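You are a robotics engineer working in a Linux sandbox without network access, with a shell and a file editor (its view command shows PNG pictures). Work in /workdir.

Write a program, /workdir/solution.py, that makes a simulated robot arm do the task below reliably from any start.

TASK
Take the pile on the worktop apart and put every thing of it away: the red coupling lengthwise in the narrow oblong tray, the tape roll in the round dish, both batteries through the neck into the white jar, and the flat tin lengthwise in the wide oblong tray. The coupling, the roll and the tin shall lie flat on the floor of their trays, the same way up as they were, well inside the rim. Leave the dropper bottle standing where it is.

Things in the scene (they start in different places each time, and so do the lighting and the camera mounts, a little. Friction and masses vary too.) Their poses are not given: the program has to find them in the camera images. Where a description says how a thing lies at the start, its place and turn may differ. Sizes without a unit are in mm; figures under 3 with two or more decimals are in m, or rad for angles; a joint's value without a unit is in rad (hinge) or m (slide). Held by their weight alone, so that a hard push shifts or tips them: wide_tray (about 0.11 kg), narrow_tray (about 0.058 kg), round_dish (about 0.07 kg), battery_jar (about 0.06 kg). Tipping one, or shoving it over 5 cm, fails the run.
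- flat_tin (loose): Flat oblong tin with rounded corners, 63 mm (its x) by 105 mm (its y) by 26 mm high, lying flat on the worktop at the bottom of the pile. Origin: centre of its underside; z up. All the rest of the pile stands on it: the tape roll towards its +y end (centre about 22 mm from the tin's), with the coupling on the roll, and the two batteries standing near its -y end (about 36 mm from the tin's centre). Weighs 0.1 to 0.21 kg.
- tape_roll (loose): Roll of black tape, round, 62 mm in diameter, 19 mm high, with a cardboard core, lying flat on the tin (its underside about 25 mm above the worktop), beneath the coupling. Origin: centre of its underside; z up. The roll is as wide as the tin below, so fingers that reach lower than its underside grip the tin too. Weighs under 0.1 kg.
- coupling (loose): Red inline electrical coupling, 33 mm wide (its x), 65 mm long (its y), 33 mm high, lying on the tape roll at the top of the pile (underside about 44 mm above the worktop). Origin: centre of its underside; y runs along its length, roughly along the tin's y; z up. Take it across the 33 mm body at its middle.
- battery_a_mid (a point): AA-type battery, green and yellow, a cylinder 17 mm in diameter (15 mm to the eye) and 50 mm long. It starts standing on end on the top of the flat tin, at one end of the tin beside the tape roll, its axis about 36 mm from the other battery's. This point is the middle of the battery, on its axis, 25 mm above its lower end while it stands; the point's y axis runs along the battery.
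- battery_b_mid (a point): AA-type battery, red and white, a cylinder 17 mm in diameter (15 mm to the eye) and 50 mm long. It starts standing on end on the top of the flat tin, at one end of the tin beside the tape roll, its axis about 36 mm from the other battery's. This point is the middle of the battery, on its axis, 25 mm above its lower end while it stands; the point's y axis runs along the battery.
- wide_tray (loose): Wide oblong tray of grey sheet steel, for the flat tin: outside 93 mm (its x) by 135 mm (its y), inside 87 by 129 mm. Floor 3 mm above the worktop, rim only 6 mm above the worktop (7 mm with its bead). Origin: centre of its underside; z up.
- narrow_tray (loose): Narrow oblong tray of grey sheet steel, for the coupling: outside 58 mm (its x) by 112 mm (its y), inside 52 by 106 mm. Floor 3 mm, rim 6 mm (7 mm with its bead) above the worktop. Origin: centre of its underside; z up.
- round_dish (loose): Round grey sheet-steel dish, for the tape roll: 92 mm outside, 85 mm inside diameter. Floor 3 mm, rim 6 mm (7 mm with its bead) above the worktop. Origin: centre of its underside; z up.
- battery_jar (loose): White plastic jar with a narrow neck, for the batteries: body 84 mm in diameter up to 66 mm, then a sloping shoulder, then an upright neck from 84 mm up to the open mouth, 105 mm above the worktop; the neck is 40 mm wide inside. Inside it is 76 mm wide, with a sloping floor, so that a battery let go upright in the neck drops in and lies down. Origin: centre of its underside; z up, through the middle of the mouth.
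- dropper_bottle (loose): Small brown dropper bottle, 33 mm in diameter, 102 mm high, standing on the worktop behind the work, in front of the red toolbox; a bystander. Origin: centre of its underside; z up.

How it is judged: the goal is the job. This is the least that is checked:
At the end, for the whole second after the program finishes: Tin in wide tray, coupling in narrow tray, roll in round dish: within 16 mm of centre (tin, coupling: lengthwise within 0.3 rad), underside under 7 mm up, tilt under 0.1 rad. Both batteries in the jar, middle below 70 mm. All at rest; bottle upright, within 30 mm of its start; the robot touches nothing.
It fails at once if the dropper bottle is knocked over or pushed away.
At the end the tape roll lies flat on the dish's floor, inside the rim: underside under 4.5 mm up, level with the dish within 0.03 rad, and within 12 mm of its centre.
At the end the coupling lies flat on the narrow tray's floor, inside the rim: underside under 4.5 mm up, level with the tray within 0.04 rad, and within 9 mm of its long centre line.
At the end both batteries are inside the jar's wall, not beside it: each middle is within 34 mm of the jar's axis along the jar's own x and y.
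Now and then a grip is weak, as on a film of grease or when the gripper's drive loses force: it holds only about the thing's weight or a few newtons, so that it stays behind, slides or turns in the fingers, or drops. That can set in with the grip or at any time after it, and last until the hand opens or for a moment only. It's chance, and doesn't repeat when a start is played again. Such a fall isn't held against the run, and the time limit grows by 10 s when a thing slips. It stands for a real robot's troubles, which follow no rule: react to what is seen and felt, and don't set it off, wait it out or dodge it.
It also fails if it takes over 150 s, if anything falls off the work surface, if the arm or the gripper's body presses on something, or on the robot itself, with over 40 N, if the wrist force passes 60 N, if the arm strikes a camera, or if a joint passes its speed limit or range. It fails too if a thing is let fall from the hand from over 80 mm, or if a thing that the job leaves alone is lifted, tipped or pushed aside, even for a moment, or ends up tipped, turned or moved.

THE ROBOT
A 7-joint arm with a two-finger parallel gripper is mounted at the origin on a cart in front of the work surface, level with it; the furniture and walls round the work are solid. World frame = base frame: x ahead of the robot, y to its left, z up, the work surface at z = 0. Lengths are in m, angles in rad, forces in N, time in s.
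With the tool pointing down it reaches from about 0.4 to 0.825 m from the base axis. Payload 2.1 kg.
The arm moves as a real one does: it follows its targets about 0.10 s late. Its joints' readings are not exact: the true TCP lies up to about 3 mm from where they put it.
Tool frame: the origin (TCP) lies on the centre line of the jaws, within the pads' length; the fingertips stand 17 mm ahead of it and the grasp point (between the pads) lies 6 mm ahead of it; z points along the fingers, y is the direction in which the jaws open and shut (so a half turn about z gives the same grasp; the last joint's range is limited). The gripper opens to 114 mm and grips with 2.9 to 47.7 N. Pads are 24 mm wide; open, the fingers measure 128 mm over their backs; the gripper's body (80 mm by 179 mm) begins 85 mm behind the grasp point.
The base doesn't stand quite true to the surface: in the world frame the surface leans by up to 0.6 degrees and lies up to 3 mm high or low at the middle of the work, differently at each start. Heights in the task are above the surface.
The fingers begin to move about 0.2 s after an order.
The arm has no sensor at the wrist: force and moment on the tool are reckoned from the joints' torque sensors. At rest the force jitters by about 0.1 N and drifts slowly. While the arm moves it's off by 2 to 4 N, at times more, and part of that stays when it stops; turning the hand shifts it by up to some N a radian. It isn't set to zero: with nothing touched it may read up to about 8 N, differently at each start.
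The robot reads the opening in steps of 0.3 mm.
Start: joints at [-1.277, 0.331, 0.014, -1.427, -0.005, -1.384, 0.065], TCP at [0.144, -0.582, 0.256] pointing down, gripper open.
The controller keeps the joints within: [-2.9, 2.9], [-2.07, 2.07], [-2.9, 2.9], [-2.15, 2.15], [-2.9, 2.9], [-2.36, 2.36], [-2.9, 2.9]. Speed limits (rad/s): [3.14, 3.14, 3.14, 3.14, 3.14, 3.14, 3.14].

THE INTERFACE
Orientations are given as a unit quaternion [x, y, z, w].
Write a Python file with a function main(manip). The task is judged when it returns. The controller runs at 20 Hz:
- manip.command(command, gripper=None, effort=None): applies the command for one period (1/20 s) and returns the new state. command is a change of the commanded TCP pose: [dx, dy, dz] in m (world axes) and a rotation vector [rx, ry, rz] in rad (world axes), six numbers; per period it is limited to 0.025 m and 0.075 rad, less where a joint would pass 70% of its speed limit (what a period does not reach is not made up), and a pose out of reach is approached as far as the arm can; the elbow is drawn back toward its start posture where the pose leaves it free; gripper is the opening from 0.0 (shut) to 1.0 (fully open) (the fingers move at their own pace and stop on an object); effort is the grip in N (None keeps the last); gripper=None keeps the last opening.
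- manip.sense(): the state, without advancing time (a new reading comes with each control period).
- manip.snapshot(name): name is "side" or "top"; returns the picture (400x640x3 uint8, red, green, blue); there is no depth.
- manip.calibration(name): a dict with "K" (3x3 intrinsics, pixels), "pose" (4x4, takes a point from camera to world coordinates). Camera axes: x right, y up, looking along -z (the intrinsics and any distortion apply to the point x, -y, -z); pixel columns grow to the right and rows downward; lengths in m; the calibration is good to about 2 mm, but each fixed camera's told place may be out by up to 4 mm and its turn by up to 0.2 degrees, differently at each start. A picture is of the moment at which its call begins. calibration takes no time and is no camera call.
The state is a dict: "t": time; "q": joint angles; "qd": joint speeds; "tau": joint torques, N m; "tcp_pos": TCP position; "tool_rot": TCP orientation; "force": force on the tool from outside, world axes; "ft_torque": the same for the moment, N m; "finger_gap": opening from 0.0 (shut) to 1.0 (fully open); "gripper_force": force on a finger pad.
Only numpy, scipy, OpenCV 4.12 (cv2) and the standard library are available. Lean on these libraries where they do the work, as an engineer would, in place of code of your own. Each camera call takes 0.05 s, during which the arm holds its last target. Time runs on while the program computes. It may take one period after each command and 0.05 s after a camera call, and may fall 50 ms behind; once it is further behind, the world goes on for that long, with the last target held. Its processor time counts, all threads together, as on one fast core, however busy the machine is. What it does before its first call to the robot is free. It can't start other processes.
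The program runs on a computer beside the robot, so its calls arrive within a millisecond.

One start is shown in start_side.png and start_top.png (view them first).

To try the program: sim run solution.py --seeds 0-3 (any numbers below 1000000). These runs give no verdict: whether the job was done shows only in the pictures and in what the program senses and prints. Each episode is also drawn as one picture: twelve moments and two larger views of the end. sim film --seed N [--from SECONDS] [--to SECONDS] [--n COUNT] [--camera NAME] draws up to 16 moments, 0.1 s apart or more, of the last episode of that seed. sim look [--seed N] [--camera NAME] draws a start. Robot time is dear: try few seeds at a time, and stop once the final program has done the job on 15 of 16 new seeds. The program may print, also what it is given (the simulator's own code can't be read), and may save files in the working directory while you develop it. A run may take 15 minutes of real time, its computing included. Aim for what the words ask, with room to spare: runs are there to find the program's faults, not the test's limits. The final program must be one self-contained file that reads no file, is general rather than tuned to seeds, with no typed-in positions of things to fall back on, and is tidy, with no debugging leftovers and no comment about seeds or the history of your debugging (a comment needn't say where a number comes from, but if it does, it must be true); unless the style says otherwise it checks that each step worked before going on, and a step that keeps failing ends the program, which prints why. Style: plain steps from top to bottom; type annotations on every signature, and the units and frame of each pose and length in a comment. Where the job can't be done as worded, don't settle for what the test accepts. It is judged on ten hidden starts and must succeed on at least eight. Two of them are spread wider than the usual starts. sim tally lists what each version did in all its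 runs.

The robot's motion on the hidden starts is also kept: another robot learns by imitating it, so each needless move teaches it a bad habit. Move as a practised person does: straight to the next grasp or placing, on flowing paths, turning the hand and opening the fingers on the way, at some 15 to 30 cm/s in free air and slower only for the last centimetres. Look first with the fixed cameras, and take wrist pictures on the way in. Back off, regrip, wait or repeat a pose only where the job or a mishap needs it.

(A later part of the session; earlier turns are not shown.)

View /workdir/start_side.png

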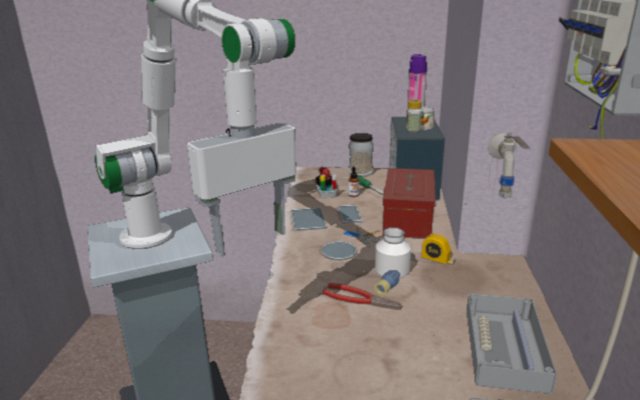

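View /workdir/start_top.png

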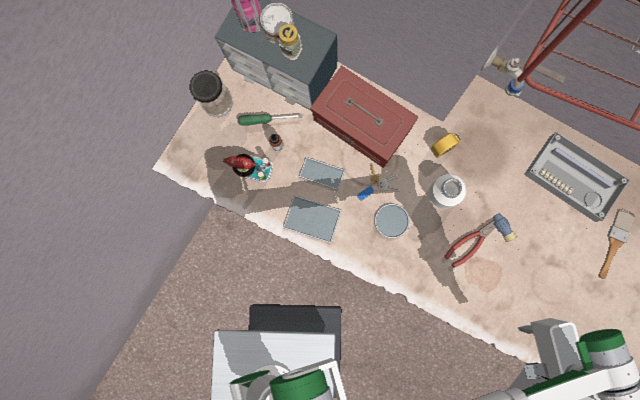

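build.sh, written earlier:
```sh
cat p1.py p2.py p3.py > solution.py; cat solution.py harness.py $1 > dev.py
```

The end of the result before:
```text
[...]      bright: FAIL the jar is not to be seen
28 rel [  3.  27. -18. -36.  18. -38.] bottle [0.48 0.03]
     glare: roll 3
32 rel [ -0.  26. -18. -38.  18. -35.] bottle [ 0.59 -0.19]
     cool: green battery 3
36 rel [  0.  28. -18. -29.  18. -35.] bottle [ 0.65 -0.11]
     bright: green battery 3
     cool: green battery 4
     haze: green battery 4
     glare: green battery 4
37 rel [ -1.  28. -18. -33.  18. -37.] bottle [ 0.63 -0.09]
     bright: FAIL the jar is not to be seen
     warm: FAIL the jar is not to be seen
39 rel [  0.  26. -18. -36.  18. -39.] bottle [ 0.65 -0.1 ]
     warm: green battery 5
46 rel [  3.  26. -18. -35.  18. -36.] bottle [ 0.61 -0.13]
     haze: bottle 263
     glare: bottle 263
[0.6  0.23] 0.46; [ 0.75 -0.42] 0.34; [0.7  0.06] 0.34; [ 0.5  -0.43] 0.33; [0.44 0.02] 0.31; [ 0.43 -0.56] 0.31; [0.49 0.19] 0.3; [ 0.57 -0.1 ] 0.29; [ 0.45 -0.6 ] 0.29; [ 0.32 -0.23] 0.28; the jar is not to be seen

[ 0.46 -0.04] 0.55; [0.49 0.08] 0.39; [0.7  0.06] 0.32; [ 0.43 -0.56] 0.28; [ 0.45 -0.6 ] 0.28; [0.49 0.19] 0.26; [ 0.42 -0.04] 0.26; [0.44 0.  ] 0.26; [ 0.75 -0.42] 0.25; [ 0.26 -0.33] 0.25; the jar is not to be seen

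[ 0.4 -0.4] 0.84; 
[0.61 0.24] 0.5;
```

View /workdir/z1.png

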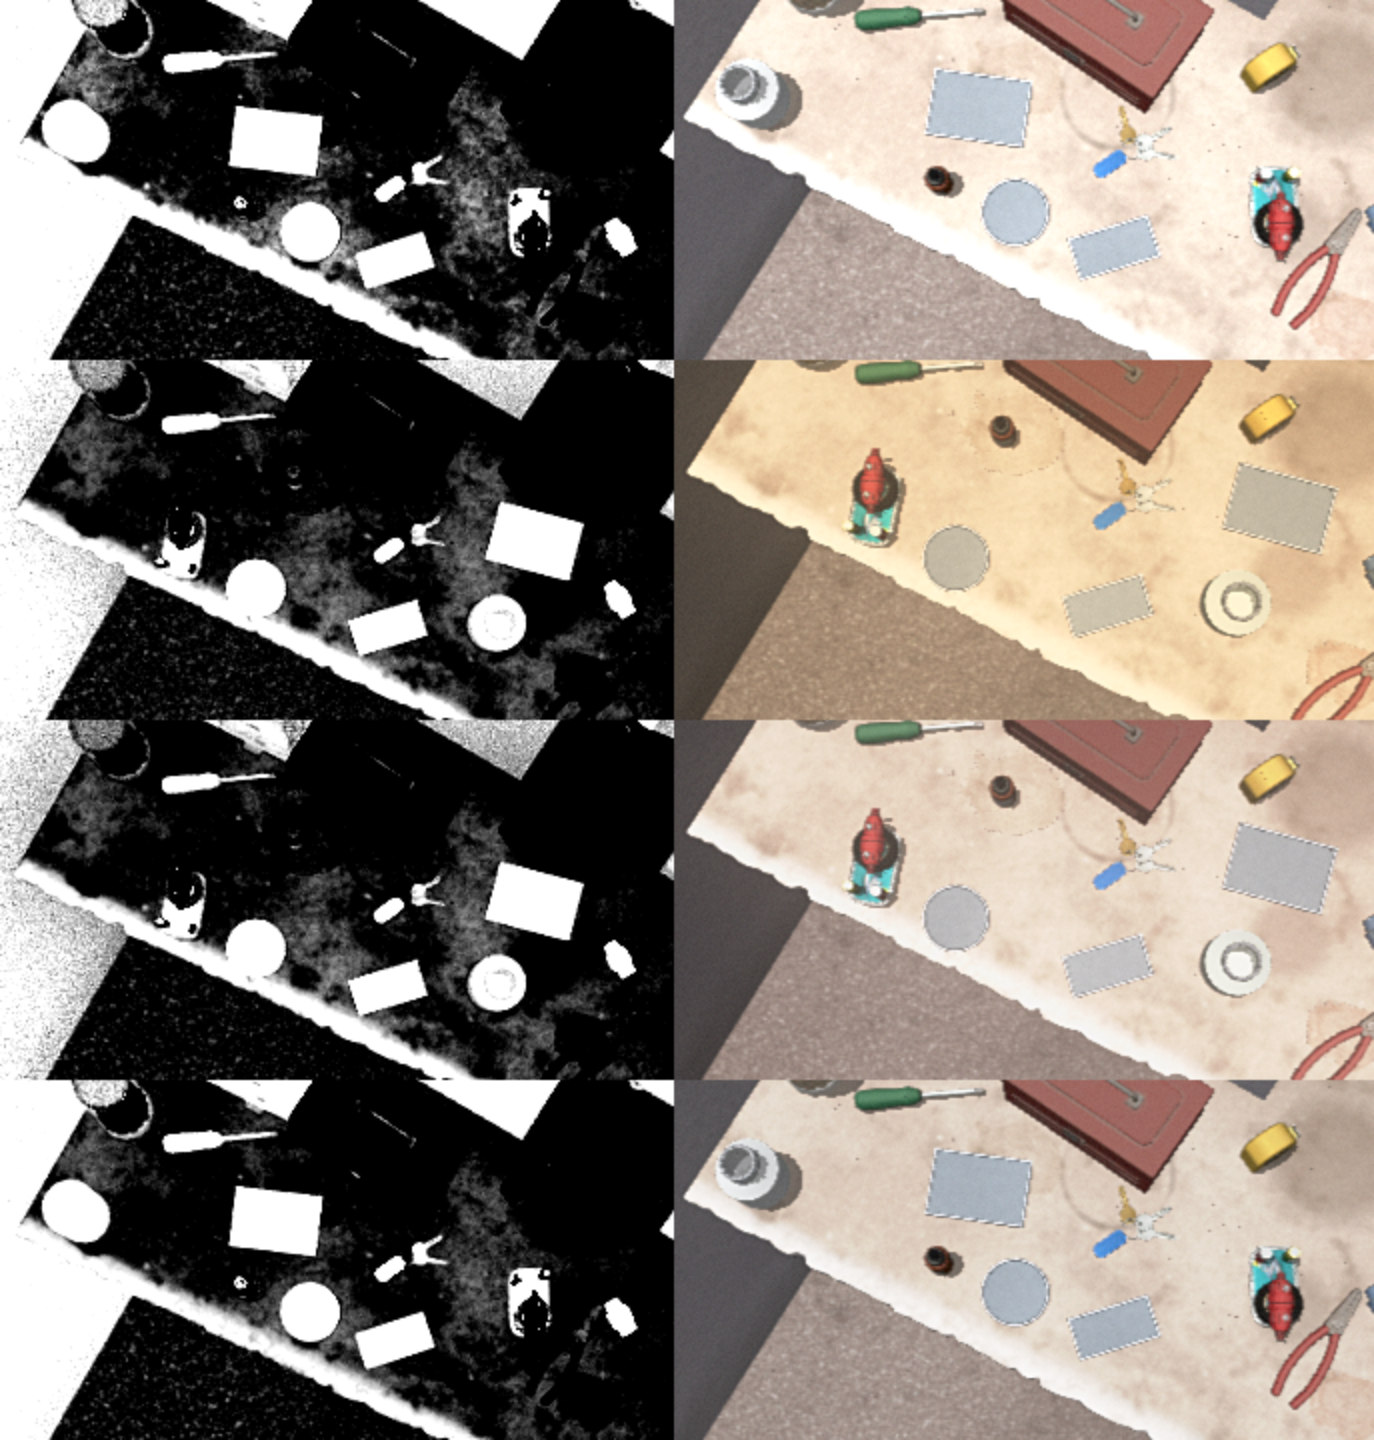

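```bash
cd /workdir && cat p1.py p2.py
```

```bash
cd /workdir && cat p3.py | head -c 29000
```

```bash
cd /workdir && cat p3.py | tail -c +29001; cat d3.py off.py build.sh harness.py; wc p?.py
```

```text
"""Take the pile apart and put the coupling, the batteries, the tape roll and the tin away.

Lengths are in m, angles in rad, forces in N. Positions are in the world (base) frame unless a
comment says otherwise; a "height" is measured from the worktop. A yaw is a turn about world z.
"""
from __future__ import annotations

from dataclasses import dataclass, field
from typing import Any, Callable

import cv2
import numpy as np
from scipy.optimize import least_squares
from scipy.spatial.transform import Rotation

Array = np.ndarray
cv2.setNumThreads(1)


class Failure(Exception):
    """A step cannot be done; the message says why."""


# ---------------------------------------------------------------------------------- shapes

def oblong(width: float, length: float, radius: float, *levels: float) -> Array:
    """Corner points (m) of a centred, rounded rectangle, width along x, at each z of levels."""
    angle = (np.arange(24) + 0.5) * np.pi / 12
    ring = np.c_[np.cos(angle), np.sin(angle)]
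    ring = np.sign(ring) * [width / 2 - radius, length / 2 - radius] + radius * ring
    return np.vstack([np.c_[ring, np.full(24, z)] for z in levels])


def disc(diameter: float, *levels: float) -> Array:
    """Points (m) of a centred circle at each z of levels."""
    return oblong(diameter, diameter, diameter / 2, *levels)


def spindle(profile: list[tuple[float, float]], level: float) -> Array:
    """Points (m) of a round body along y, axis at z = level; profile lists (y, diameter)."""
    return np.vstack([disc(diameter, y) for y, diameter in profile])[:, [0, 2, 1]] + [0, 0, level]


def block(low: tuple[float, ...], high: tuple[float, ...], pitch: float) -> Array:
    """Points (m) that fill a box from corner low to corner high, at most pitch apart."""
    axes = [np.linspace(a, b, int(np.ceil((b - a) / pitch)) + 1) for a, b in zip(low, high)]
    return np.stack(np.meshgrid(*axes), -1).reshape(-1, len(low))


def turned(points: Array, yaw: float) -> Array:
    """Points (m) turned by yaw about z."""
    return Rotation.from_euler("z", yaw).apply(points)


@dataclass(frozen=True)
class Shape:
    """A thing in its own frame (m; origin at the centre of its underside, y lengthwise)."""
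    parts: list[Array]   # convex outlines, sized as their edges show in a picture; the body first
    level: float         # z of the outline that shows best from above
    width: float         # across x
    length: float        # along y
    top: float           # z of its highest point

    @property
    def round(self) -> bool:
        """Whether it is the same at every yaw."""
        return self.width == self.length

    def footprint(self) -> Array:
        """Points (m) round its underside."""
        return oblong(self.width, self.length, self.width / (2 if self.round else 5), 0)


SHAPES = {
    "wide tray": Shape([oblong(.093, .135, .002, 0, .007)], .005, .093, .135, .007),
    "narrow tray": Shape([oblong(.058, .112, .002, 0, .007)], .005, .058, .112, .007),
    "dish": Shape([disc(.092, 0, .007)], .005, .092, .092, .007),
    "jar": Shape([disc(.084, 0, .066), disc(.084, .066), disc(.046, .105)], .066, .084, .084, .105),
    "bottle": Shape([disc(.033, 0, .065)], .065, .045, .045, .102),   # with a margin round it
    "tin": Shape([oblong(.0505, .0925, .012, .025)], .025, .062, .105, .025),   # the teal of its lid
    "roll": Shape([disc(.058, .002, .019)], .019, .062, .062, .019),
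    "coupling": Shape([spindle([(-.041, .009), (-.028, .022), (-.012, .031), (.012, .031),
                                (.028, .022), (.041, .009)], .0165)], .0165, .033, .072, .033),
    "standing battery": Shape([disc(.015, .050)], .050, .017, .017, .050),      # its white cap
    "lying battery": Shape([spindle([(-.025, .015), (.025, .015)], .0085)], .0085, .017, .050, .017),
    "battery band": Shape([oblong(.014, .034, .002, .0085)], .0085, .014, .034, .017),   # green or red
}

# The hand's housing as it shows in pictures, in the tool frame (m): whole, and its upper face.
HOUSING = [oblong(.046, .179, .010, -.099, -.182), oblong(.046, .179, .010, -.182)]

# The arm's links: axis of each joint, and the offset (m) that follows it in the joint's frame.
JOINT_AXES = np.array([[0, 0, 1], [0, 1, 0], [0, 0, 1], [0, -1, 0], [0, 0, 1], [0, -1, 0], [0, 0, 1]])
LINKS = np.array([[0, 0, .2136], [0, .0664, 0], [0, 0, .475], [0, -.0674, 0], [0, 0, .4516],
                  [0, -.036, 0], [0, 0, .3232]])


def skeleton(joints: Array) -> Array:
    """World positions (m) of the seven links' ends (the last is the TCP) and the wrist motor's."""
    frame, ends = np.eye(3), [np.zeros(3)]
    for turn, link in zip(Rotation.from_rotvec(JOINT_AXES * joints[:, None]).as_matrix(), LINKS):
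        frame = frame @ turn
        ends.append(ends[-1] + frame @ link)
    return np.array(ends[1:] + [ends[5] + 1.5 * (ends[5] - ends[6])])


# --------------------------------------------------------------------------------- cameras

class Camera:
    """A fixed camera, whose told pose is corrected by sightings of the robot's own hand."""

    def __init__(self, calibration: dict[str, Array]) -> None:
        self.matrix = np.array(calibration["K"])
        self.told = np.array(calibration["pose"])   # camera to world, m
        self.sightings: list[Array] = []            # world point (m) and its pixel
        self.correct(np.zeros(6))

    def correct(self, change: Array) -> None:
        """Take the told pose, shifted (m) and turned (rotation vector) by change, world axes."""
        self.origin = self.told[:3, 3] + change[:3]
        axes = Rotation.from_rotvec(change[3:]).as_matrix() @ self.told[:3, :3] * [1, -1, -1]
        self.to_pixels = self.matrix @ axes.T

    def project(self, points: Array) -> Array:
        """Pixels of world points (m)."""
        seen = (points - self.origin) @ self.to_pixels.T
        return seen[..., :2] / seen[..., 2:]

    def ray(self, pixel: Array) -> Array:
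        """World direction in which a pixel looks."""
        return np.linalg.solve(self.to_pixels, [*pixel, 1.0])

    def learn(self, point: Array, pixel: Array) -> None:
        """Add a sighting of a world point (m) and fit the pose to all sightings."""
        self.sightings.append(np.r_[point, pixel])
        seen = np.array(self.sightings)
        spread = np.array([.003] * 3 + [.002] * 3)   # expected error of the told pose, m and rad

        def misfit(change: Array) -> Array:
            self.correct(change * spread)
            return np.r_[(self.project(seen[:, :3]) - seen[:, 3:]).ravel() / 0.35, change]

        self.correct(least_squares(misfit, np.zeros(6), loss="soft_l1", f_scale=2.0).x * spread)


def sample(image: Array, pixels: Array) -> Array:
    """The image's values at a two-dimensional array of (column, row) pixels."""
    return cv2.remap(image, pixels.astype(np.float32), None, cv2.INTER_LINEAR,
                     borderMode=cv2.BORDER_REPLICATE)


def ramp(values: Array, low: float, high: float) -> Array:
    """0 at low, 1 at high, linear between and constant beyond."""
    return np.clip((values - low) / (high - low), 0, 1)


def outline(camera: Camera, parts: list[Array]) -> tuple[Array, Array]:
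    """Pixels along the outlines of convex parts (world, m), and the unit normals there."""
    points, normals = [], []
    for part in parts:
        hull = cv2.convexHull(camera.project(part).astype(np.float32))[:, 0]
        hull = np.vstack([hull, hull[:1]])
        run = np.r_[0, np.cumsum(np.linalg.norm(np.diff(hull, axis=0), axis=1))]
        stations = np.linspace(0, run[-1], int(np.clip(run[-1], 24, 120)), endpoint=False)
        ring = np.c_[np.interp(stations, run, hull[:, 0]), np.interp(stations, run, hull[:, 1])]
        along = np.roll(ring, -1, 0) - np.roll(ring, 1, 0)
        points.append(ring)
        normals.append(along[:, ::-1] * [1, -1] / np.linalg.norm(along, axis=1, keepdims=True))
    return np.vstack(points), np.vstack(normals)


def arm_mask(camera: Camera, bones: Array, housing: Array | None) -> Array:
    """Picture-sized mask of what the arm (its skeleton) and the housing (world, m) cover."""
    mask = np.zeros((400, 640), np.uint8)
    pixels = camera.project(bones).round().astype(int).tolist()
    for a, b, diameter in ((0, 1, .14), (1, 2, .11), (2, 3, .14), (3, 4, .05), (5, 7, .062)):
        depth = np.linalg.norm(bones[[a, b]].mean(0) - camera.origin)
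        cv2.line(mask, pixels[a], pixels[b], 1, int(diameter * camera.matrix[0, 0] / depth))
    if housing is not None:
        cv2.fillConvexPoly(mask, cv2.convexHull(camera.project(housing).astype(np.int32)), 1)
        cv2.line(mask, pixels[5], pixels[6], 1, 30)
        mask = cv2.dilate(mask, np.ones((5, 5), np.uint8))
    return mask


class View:
    """One picture, as log colours, with the arm's state at the moment it was taken."""

    def __init__(self, camera: Camera, picture: Array, state: dict[str, Any]) -> None:
        self.camera = camera
        self.log = cv2.LUT(picture, np.log(np.arange(256, dtype=np.float32) + 15))
        self.bones = skeleton(np.array(state["q"]))
        tool = Rotation.from_quat(state["tool_rot"])
        self.housing = [tool.apply(part) + state["tcp_pos"] for part in HOUSING]   # world, m
        self.covered = arm_mask(camera, self.bones, self.housing[0])

    def align(self, parts: list[Array], centre: Array, reach: float, spin: float = 0.0,
              brightness: float = 0.3, covered: Array | None = None) -> tuple[Array, float, float]:
        """Slide the outlines of parts (world, m) onto the picture's edges.

        They may shift by reach (pixels) and turn by spin (rad) about centre (world, m);
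        brightness weighs light-dark edges against colour edges. Returns the centre's pixel, the
        turn as a yaw seen from above, and the quality of the fit (0 to 1).
        """
        points, normals = outline(self.camera, parts)
        free = sample(self.covered if covered is None else covered, points[None])[0] == 0
        pivot = self.camera.project(centre)
        if free.mean() < 0.3:
            return pivot, 0.0, 0.0
        points, normals = points[free], normals[free]
        lever = (points - pivot)[:, 1] * normals[:, 0] - (points - pivot)[:, 0] * normals[:, 1]
        scale = max(np.abs(lever).max(), 1.0)
        half = int(4 * (1.42 * reach + spin * scale + 1.5))
        offsets = np.arange(-half - 3, half + 4) / 4
        across = sample(self.log, points[:, None] + normals[:, None] * offsets[:, None])
        across = across @ np.array([[1, 0, -1], [-.7, 1.4, -.7], [brightness / 3] * 3], np.float32).T
        edge = np.linalg.norm(across[:, 6:] - across[:, :-6], axis=2)
        edge = (edge / (edge.max(1, keepdims=True) + 0.04)).astype(np.float32)
        best = np.zeros(3)
        for span, pitch in ((np.array([reach, reach, spin * scale]), 0.7),
                            (np.array([0.5, 0.5, 0.5 * (spin > 0)]), 0.125)):
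            moves = best + block(-span, span, pitch)
            column = half + 4 * moves @ np.c_[normals, lever / scale].T
            row = np.broadcast_to(np.arange(len(points)), column.shape)
            quality = sample(edge, np.dstack([column, row])).mean(1)
            best = moves[quality.argmax()]
        return pivot + best[:2], best[2] / scale, float(quality.max())


# ----------------------------------------------------------------------------------- scene

AREA = ((.26, -.66), (.80, .35))   # corners (x, y) of the part of the bench that is searched, m
CELL = .003                        # cell size of the maps of it, m
GRID = np.stack(np.meshgrid(*(np.arange(a, b, CELL) for a, b in zip(*AREA)), indexing="ij"), -1)
LEFT = np.array([.5, .866])        # world direction (x, y) along the bench, to its left end
LEFT_WALL = .60                    # distance of the wall from the base, along LEFT, m
BENCH_BACK = .75                   # x (m) at which the work area ends
BULKY_HEIGHT = .118                # assumed for bulky bystanders (toolbox, tape measure), m
# Heights (m) to keep out of: the wall, the tall furniture behind the work, and the back left corner.
KEEP_OUT = np.select([GRID @ LEFT > LEFT_WALL,
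                      (GRID[..., 0] > BENCH_BACK) & (GRID[..., 1] < .08),
                      (GRID[..., 0] > BENCH_BACK - .02) & (GRID[..., 1] > .08)], [.3, .3, .155]).astype(np.float32)

TRAYS = ("wide tray", "narrow tray", "dish")
TRAY_FLOOR = .003                  # height, m
ROLL_ON_TIN = np.array([0, .022, 0])   # the pile as described, in the tin's frame, m
BATTERIES_ON_TIN = np.array([[-.018, -.036, 0], [.018, -.036, 0]])
BATTERIES = ("green battery", "red battery")
HOMES = {"coupling": "narrow tray", "green battery": "jar", "red battery": "jar",
         "roll": "dish", "tin": "wide tray"}   # in the order of the work


def brush(cells: int) -> Array:
    """A round structuring element, so many cells across."""
    return cv2.getStructuringElement(cv2.MORPH_ELLIPSE, (cells, cells))


def paint(canvas: Array, points: Array, value: float) -> Array:
    """Fill the convex hull of world points (m) in a map of the searched area."""
    cells = ((points[:, :2] - AREA[0]) / CELL)[:, ::-1]
    return cv2.fillConvexPoly(canvas, cv2.convexHull((cells * 16).astype(np.int32)), value, shift=4)


def colour(name: str, log: Array, worktop: Array) -> Array:
    """How much (0 to 1) log colours look like the named thing, given the worktop's log colour."""
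    red, green, blue = np.moveaxis(log, -1, 0)
    redness = red - green - (worktop[0] - worktop[1])
    warmth = red - blue - (worktop[0] - worktop[2])
    darkness = ramp(worktop[0] - np.maximum(np.maximum(red, green), blue), .3, 1.2)
    if name in ("coupling", "red battery"):
        return ramp(redness, .15, .45) * ramp(green - blue, .45, .25)
    if name == "green battery":
        return ramp(green - np.maximum(red, blue), .08, .25)
    if name == "tin":
        return ramp(np.minimum(green, blue) - red, .08, .3) * ramp(np.abs(green - blue), .35, .2)
    if name == "roll":
        return darkness
    if name == "bottle":   # brown glass round a black cap
        return np.maximum(ramp(redness, .05, .25) * ramp(worktop[0] - red, .1, .3),
                          darkness * ramp(redness, -.3, -.15))
    if name == "bulky":    # red or yellow
        return np.maximum(ramp(redness, .1, .2), ramp(warmth, .2, .3))
    if name == "cap":
        return ramp(log.min(-1) - worktop[0], -1.2, .1) ** 2
    return ramp(-warmth, 0, .1 if name == "jar" else .2)   # white plastic, grey steel


def match(evidence: Array, shape: Shape, hole: float, allowed: Array) -> tuple[Array, float, float]:
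    """Where a map of evidence (0 to 1) best fills the shape's outline and not its surround.

    hole is the diameter (m) of a middle that does not count. Returns world x, y (m), yaw, score.
    """
    rows, columns = np.nonzero(allowed)
    if len(rows) == 0:
        return np.zeros(2), 0.0, 0.0
    half = int(np.linalg.norm(shape.parts[0][:, :2], axis=1).max() / CELL) + 5
< truncated lines 297-324 >
...nt at shape.level above the thing's origin
    base: float    # height of its underside, m
    yaw: float     # of its own frame, rad


class Scene:
    """What is known about the worktop and the things on it."""

    def __init__(self, top: View, side: View) -> None:
        self.top, self.side = top.camera, side.camera
        self.plane = np.zeros(3)   # worktop's z (m) in the middle of the area, slopes along x and y
        self.spots: dict[str, Spot] = {}
        self.pairs: list[tuple[Spot, Array]] = []    # things, and their pixels in the side picture
        self.empty = np.zeros(GRID.shape[:2], bool)  # where a battery seemed to stand, but did not
        self.first_side = side
        self.survey(top)
        self.survey_pile(top)
        self.survey_bystanders(top, side)
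        self.first = dict(self.spots)

    def floor(self, points: Array) -> Array:
        """World z (m) of the worktop under world points."""
        return self.plane[0] + (points[..., :2] - np.mean(AREA, 0)) @ self.plane[1:]

    def origin(self, spot: Spot) -> Array:
        """World position (m) of the centre of a thing's underside."""
        ray, point = self.top.ray(spot.pixel), self.top.origin
        for _ in range(2):
            point = point + ray * (self.floor(point) + spot.base + spot.shape.level - point[2]) / ray[2]
        return point - [0, 0, spot.shape.level]

    def parts(self, spot: Spot) -> list[Array]:
        """A thing's parts in the world (m)."""
        origin = self.origin(spot)
        return [turned(part, spot.yaw) + origin for part in spot.shape.parts]

    def footprint(self, spot: Spot) -> Array:
        """World points (m) round a thing's underside."""
        return turned(spot.shape.footprint(), spot.yaw) + self.origin(spot)

    def spot_at(self, shape: Shape, point: Array, base: float, yaw: float) -> Spot:
        """The spot of a thing at a world point's x and y, its underside at height base (m)."""
        centre = np.r_[point[:2], self.floor(point) + base + shape.level]
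        return Spot(shape, self.top.project(centre), base, yaw)

    def pair(self, name: str) -> None:
        """Find a thing in the first side picture too, as evidence of the worktop's height."""
        spot = self.first[name]
        centre = self.origin(spot) + [0, 0, spot.shape.level]
        pixel, _, quality = self.first_side.align(self.parts(spot), centre, 3.0, brightness=.2)
        if quality > (.35 if name == "jar" else .5):
            self.pairs.append((spot, pixel))

    def level(self) -> None:
        """Fit the worktop's plane, so that both cameras agree about where things are."""
        spread = np.array([.0025, .005, .005])

        def misfit(plane: Array) -> Array:
            self.plane = plane * spread
            rows = [self.side.project(self.origin(spot) + [0, 0, spot.shape.level])[1] - pixel[1]
                    for spot, pixel in self.pairs]
            return np.r_[np.arcsinh(np.array(rows) / 0.15) * 0.6, plane]   # outliers count little

        self.plane = least_squares(misfit, self.plane / spread, ftol=1e-3).x * spread

    def calibrate(self, view: View) -> None:
        """Correct a camera by where it shows the hand's housing."""
        centre = view.housing[0].mean(0)
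        reach = 2.5 if len(view.camera.sightings) > 1 else 4.5
        pixel, _, quality = view.align(view.housing, centre, reach,
                                       covered=arm_mask(view.camera, view.bones, None))
        if quality > .35:
            view.camera.learn(centre, pixel)

    def blanked(self, view: View, ignore: tuple[str, ...]) -> Array:
        """Mask of where a picture shows the arm or one of the things to ignore."""
        covered = view.covered.copy()
        for name in self.spots.keys() & ignore:
            corners = view.camera.project(np.vstack(self.parts(self.spots[name])[-2:]))
            hull = cv2.convexHull(corners.round().astype(np.int32))
            cv2.polylines(cv2.fillConvexPoly(covered, hull, 1), [hull], True, 1, 2)
        return covered

    def evidence(self, view: View, name: str, height: float, ignore: tuple[str, ...] = ()) -> Array:
        """Map (0 to 1) of the named thing's colour in the plane at a height (m); see also blanked."""
        pixels = view.camera.project(np.dstack([GRID, self.floor(GRID) + height]))
        log = sample(view.log, pixels)
        worktop = np.median(log[45:115:3, 50:250:3].reshape(-1, 3), axis=0)
        return colour(name, log, worktop) * (sample(self.blanked(view, ignore), pixels) == 0)

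    def refine(self, view: View, spot: Spot, reach: float = 2.5,
               ignore: tuple[str, ...] = ()) -> tuple[Spot, float]:
        """A spot fitted to the edges in a top picture within reach (pixels), and the fit's quality."""
        spin = 0.0 if spot.shape.round else 0.15
        covered = self.blanked(view, ignore)
        for share in (1.0, 0.4):
            centre = self.origin(spot) + [0, 0, spot.shape.level]
            pixel, turn, quality = view.align(self.parts(spot), centre, reach * share, spin * share,
                                              covered=covered)
            spot = Spot(spot.shape, pixel, spot.base, spot.yaw + turn)
        return spot, quality

    def find(self, view: View, name: str, base: float, allowed: Array, least: float = .3) -> Spot | None:
        """Search the allowed cells for a thing whose underside is at about height base (m).

        Its colour must match with a score of least or more, and its outline must fit.
        """
        shape = SHAPES[name]
        evidence = self.evidence(view, name, base + shape.level)
        if name == "tin":   # fill in the pictures on its lid
            evidence = cv2.morphologyEx(evidence.astype(np.float32), cv2.MORPH_CLOSE, brush(13))
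        for _ in range(10):
            point, yaw, score = match(evidence, shape, .042 if name == "roll" else 0.0, allowed)
            if score < least:
                break
            spot, quality = self.refine(view, self.spot_at(shape, point, base, yaw), 4.0)
            if quality > .48:
                return spot
            allowed = allowed & ~within(point, shape.width / 2)
        return None

    def survey(self, top: View) -> None:
        """Find the coupling on the roll, the trays and the jar in the first top picture."""
        free = GRID[..., 0] < BENCH_BACK
        for name, base in (("coupling", .044), ("roll", .025), *((name, 0) for name in (*TRAYS, "jar"))):
            allowed = within(self.origin(self.spots["coupling"]), .02) if name == "roll" else free
            spot = self.find(top, name, base, allowed, least=.05)
            if spot is None:
                raise Failure(f"the {name} is not to be seen")
            self.spots[name] = spot
            free &= ~within(self.origin(spot), .055)

    def survey_pile(self, top: View) -> None:
        """Find the batteries on the bare end of the tin's lid; they and the roll locate the tin."""
        roll = self.origin(self.spots["roll"])
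        lid = self.evidence(top, "tin", .025)
        ends = self.spots["coupling"].yaw + np.array([0, np.pi])   # the coupling lies roughly along it
        bare = [lid[within(roll + turned(np.array([0, -.048, 0]), yaw), .024)].mean() for yaw in ends]
        if max(bare) < .1:
            raise Failure("the tin is not to be seen under the roll")
        caps, shape = self.evidence(top, "cap", .075), SHAPES["standing battery"]
        pairs = [[match(caps, shape, 0, within(expected, .008))
                  for expected in roll + turned(BATTERIES_ON_TIN - ROLL_ON_TIN, yaw)]
                 for yaw in ends[np.argmax(bare)] + np.linspace(-.24, .24, 7)]
        for name, (point, _, _) in zip(BATTERIES, max(pairs, key=lambda two: two[0][2] + two[1][2])):
            self.spots[name] = self.refine(top, self.spot_at(shape, point, .025, 0), 1.2)[0]
        between = np.mean([self.origin(self.spots[name]) for name in BATTERIES], axis=0)
        yaw = np.arctan2(between[0] - roll[0], roll[1] - between[1])
        self.spots["tin"] = self.spot_at(SHAPES["tin"], roll - turned(ROLL_ON_TIN, yaw), 0, yaw)

    def survey_bystanders(self, top: View, side: View) -> None:
        """Map what is not part of the job: it must be neither run into nor taken for a dropped thing."""
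        outside = ~within(self.origin(self.spots["tin"]), .075)
        self.clutter = {name: outside & (cv2.dilate(self.evidence(top, name, .01), brush(5)) > .6)
                        for name in HOMES}
        bright = (self.evidence(top, "bulky", .06) > .5).astype(np.float32) * outside
        toolbox = cv2.dilate(cv2.morphologyEx(bright, cv2.MORPH_OPEN, brush(17)), brush(11)) > 0
        self.bulky = cv2.morphologyEx(bright, cv2.MORPH_OPEN, brush(10)) * BULKY_HEIGHT
        self.bulky = np.maximum(self.bulky, KEEP_OUT)

        # Glare or shadows can disguise the bottle from above; the side camera sees its black cap.
        cap = cv2.dilate(self.evidence(side, "roll", .085), brush(7))
        brown = self.evidence(top, "bottle", .065, ("coupling", "roll", "tin")) * (.25 + .75 * cap)
        point, _, score = match(brown, SHAPES["bottle"], 0, ~toolbox & (GRID[..., 0] < BENCH_BACK))
        if score < .05:
            raise Failure("the dropper bottle is not to be seen")
        self.spots["bottle"] = self.spot_at(SHAPES["bottle"], point, 0, 0)

    def covers(self, name: str, point: Array) -> bool:
        """Whether a world point (m) lies over or under the named thing."""
        spot = self.spots[name]
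        hull = cv2.convexHull(self.footprint(spot)[:, :2].astype(np.float32))
        return cv2.pointPolygonTest(hull, (float(point[0]), float(point[1])), False) > 0

    def load_on(self, name: str) -> list[str]:
        """The things that rest on the named one."""
        return [other for other in HOMES if other in self.spots
                and self.spots[other].base > self.spots[name].base + .01
                and self.covers(name, self.origin(self.spots[other]))]

    def support(self, name: str, point: Array) -> float:
        """Height (m) of what the named thing rests on if it is at a world point."""
        heights = [TRAY_FLOOR for tray in TRAYS if self.covers(tray, point)]
        for below in {"tin": (), "roll": ("tin",)}.get(name, ("tin", "roll")):
            if below in self.spots and self.covers(below, point):
                heights.append(self.spots[below].base + self.spots[below].shape.top)
        return max(heights, default=0.0)

    def heights(self, without: str = "") -> Array:
        """Map of the world z (m) that the hand must stay above, things widened by a margin."""
        heights = self.bulky.copy()
        for name, spot in self.spots.items():
            footprint, origin, own = self.footprint(spot), self.origin(spot), np.zeros_like(heights)
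            if name == "jar":
                for diameter, top in ((.084, .075), (.064, .085), (.048, .105)):
                    paint(own, disc(diameter, 0) + origin, top)
            elif name != without:
                paint(own, footprint, spot.base + spot.shape.top)
            if name in TRAYS:
                paint(own, origin + .9 * (footprint - origin), TRAY_FLOOR)
            heights = np.maximum(heights, own)
        return cv2.dilate(heights, brush(5)) + self.floor(GRID)

    def find_lying(self, view: View, name: str, allowed: Array, share: float = .42) -> Spot | None:
        """Search the allowed cells for the named battery lying down, with at least a share of its
        coloured band in sight."""
        evidence = self.evidence(view, name, .0085, ("coupling", "jar")) * ~self.clutter[name]
        point, yaw, score = match(evidence, SHAPES["battery band"], 0, allowed & (evidence > .3))
        if score < share:
            return None
        fits = []
        for along in turned(np.array([[0, 1, 0], [0, -1, 0]]), yaw):   # the cap is beyond one end
            guess = self.spot_at(SHAPES["lying battery"], point + .008 * along[:2], 0, yaw)
            spot, quality = self.refine(view, guess, 1.5, ("coupling", "jar"))
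            ends = self.origin(guess) + np.outer([.014, .017, .020], along) + [0, 0, .0085]
            red, green, blue = sample(view.log, self.top.project(ends)[None]).mean((0, 1))
            cap = min(red, green) - blue if name == "green battery" else blue - abs(red - blue)
            fits.append((quality + .4 * cap, spot))
        return max(fits, key=lambda fit: fit[0])[1]

    def find_standing(self, top: View, side: View, name: str, allowed: Array) -> Spot | None:
        """Search the allowed cells for the named battery standing: a white cap above its colour."""
        shape, best, found = SHAPES["standing battery"], .1, None
        for base in (0.0, .025):
            above, beside = (cv2.blur(self.evidence(view, name, base + .017, ("coupling",)), (3, 3))
                             for view in (top, side))
            above *= ~self.clutter[name]
            caps = self.evidence(top, "cap", base + shape.top, ("coupling", "jar", *BATTERIES))
            point, _, score = match(caps * (.6 + cv2.dilate(above, brush(5))), shape, 0,
                                    allowed & ~self.empty & (np.maximum(above, beside) > .3))
            if score > best and abs(self.support(name, point) - base) < .01:
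                best, found = score, self.refine(top, self.spot_at(shape, point, base, 0), 1.2)[0]
        return found

    def locate(self, top: View, side: View, name: str, near: Array) -> Spot | None:
        """Find a loose thing that was last known at the world point near (m)."""
        if name in BATTERIES:
            return (self.find_lying(top, name, within(near, 1.0))
                    or self.find_standing(top, side, name, within(near, .018))
                    or self.find_lying(top, name, within(self.origin(self.spots["jar"]), .09), .15)
                    or self.find_standing(top, side, name, within(near, .1)))
        return (self.find(top, name, self.support(name, near), within(near, .02), least=.2)
                or self.find(top, name, 0.0, ~self.clutter[name]))

    def note(self, name: str, spot: Spot) -> None:
        """Record a new sighting of a loose thing, resting on whatever is under it."""
        spot.base = self.support(name, self.origin(spot))
        self.spots[name] = spot

    def is_home(self, name: str) -> bool:
        """Whether a flat thing lies well inside its tray, by the last look at both."""
        thing, tray = self.spots[name], self.spots[HOMES[name]]
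        offset = turned(self.origin(thing) - self.origin(tray), -tray.yaw)[:2]
        if name == "roll":
            return bool(np.linalg.norm(offset) < .008)
        twist = abs((thing.yaw - tray.yaw + np.pi / 2) % np.pi - np.pi / 2)
        room = (tray.shape.width - .006 - thing.shape.width) / 2
        return bool(abs(offset[0]) + twist * thing.shape.length / 2 < room - .0025
                    and abs(offset[1]) < .011)
```

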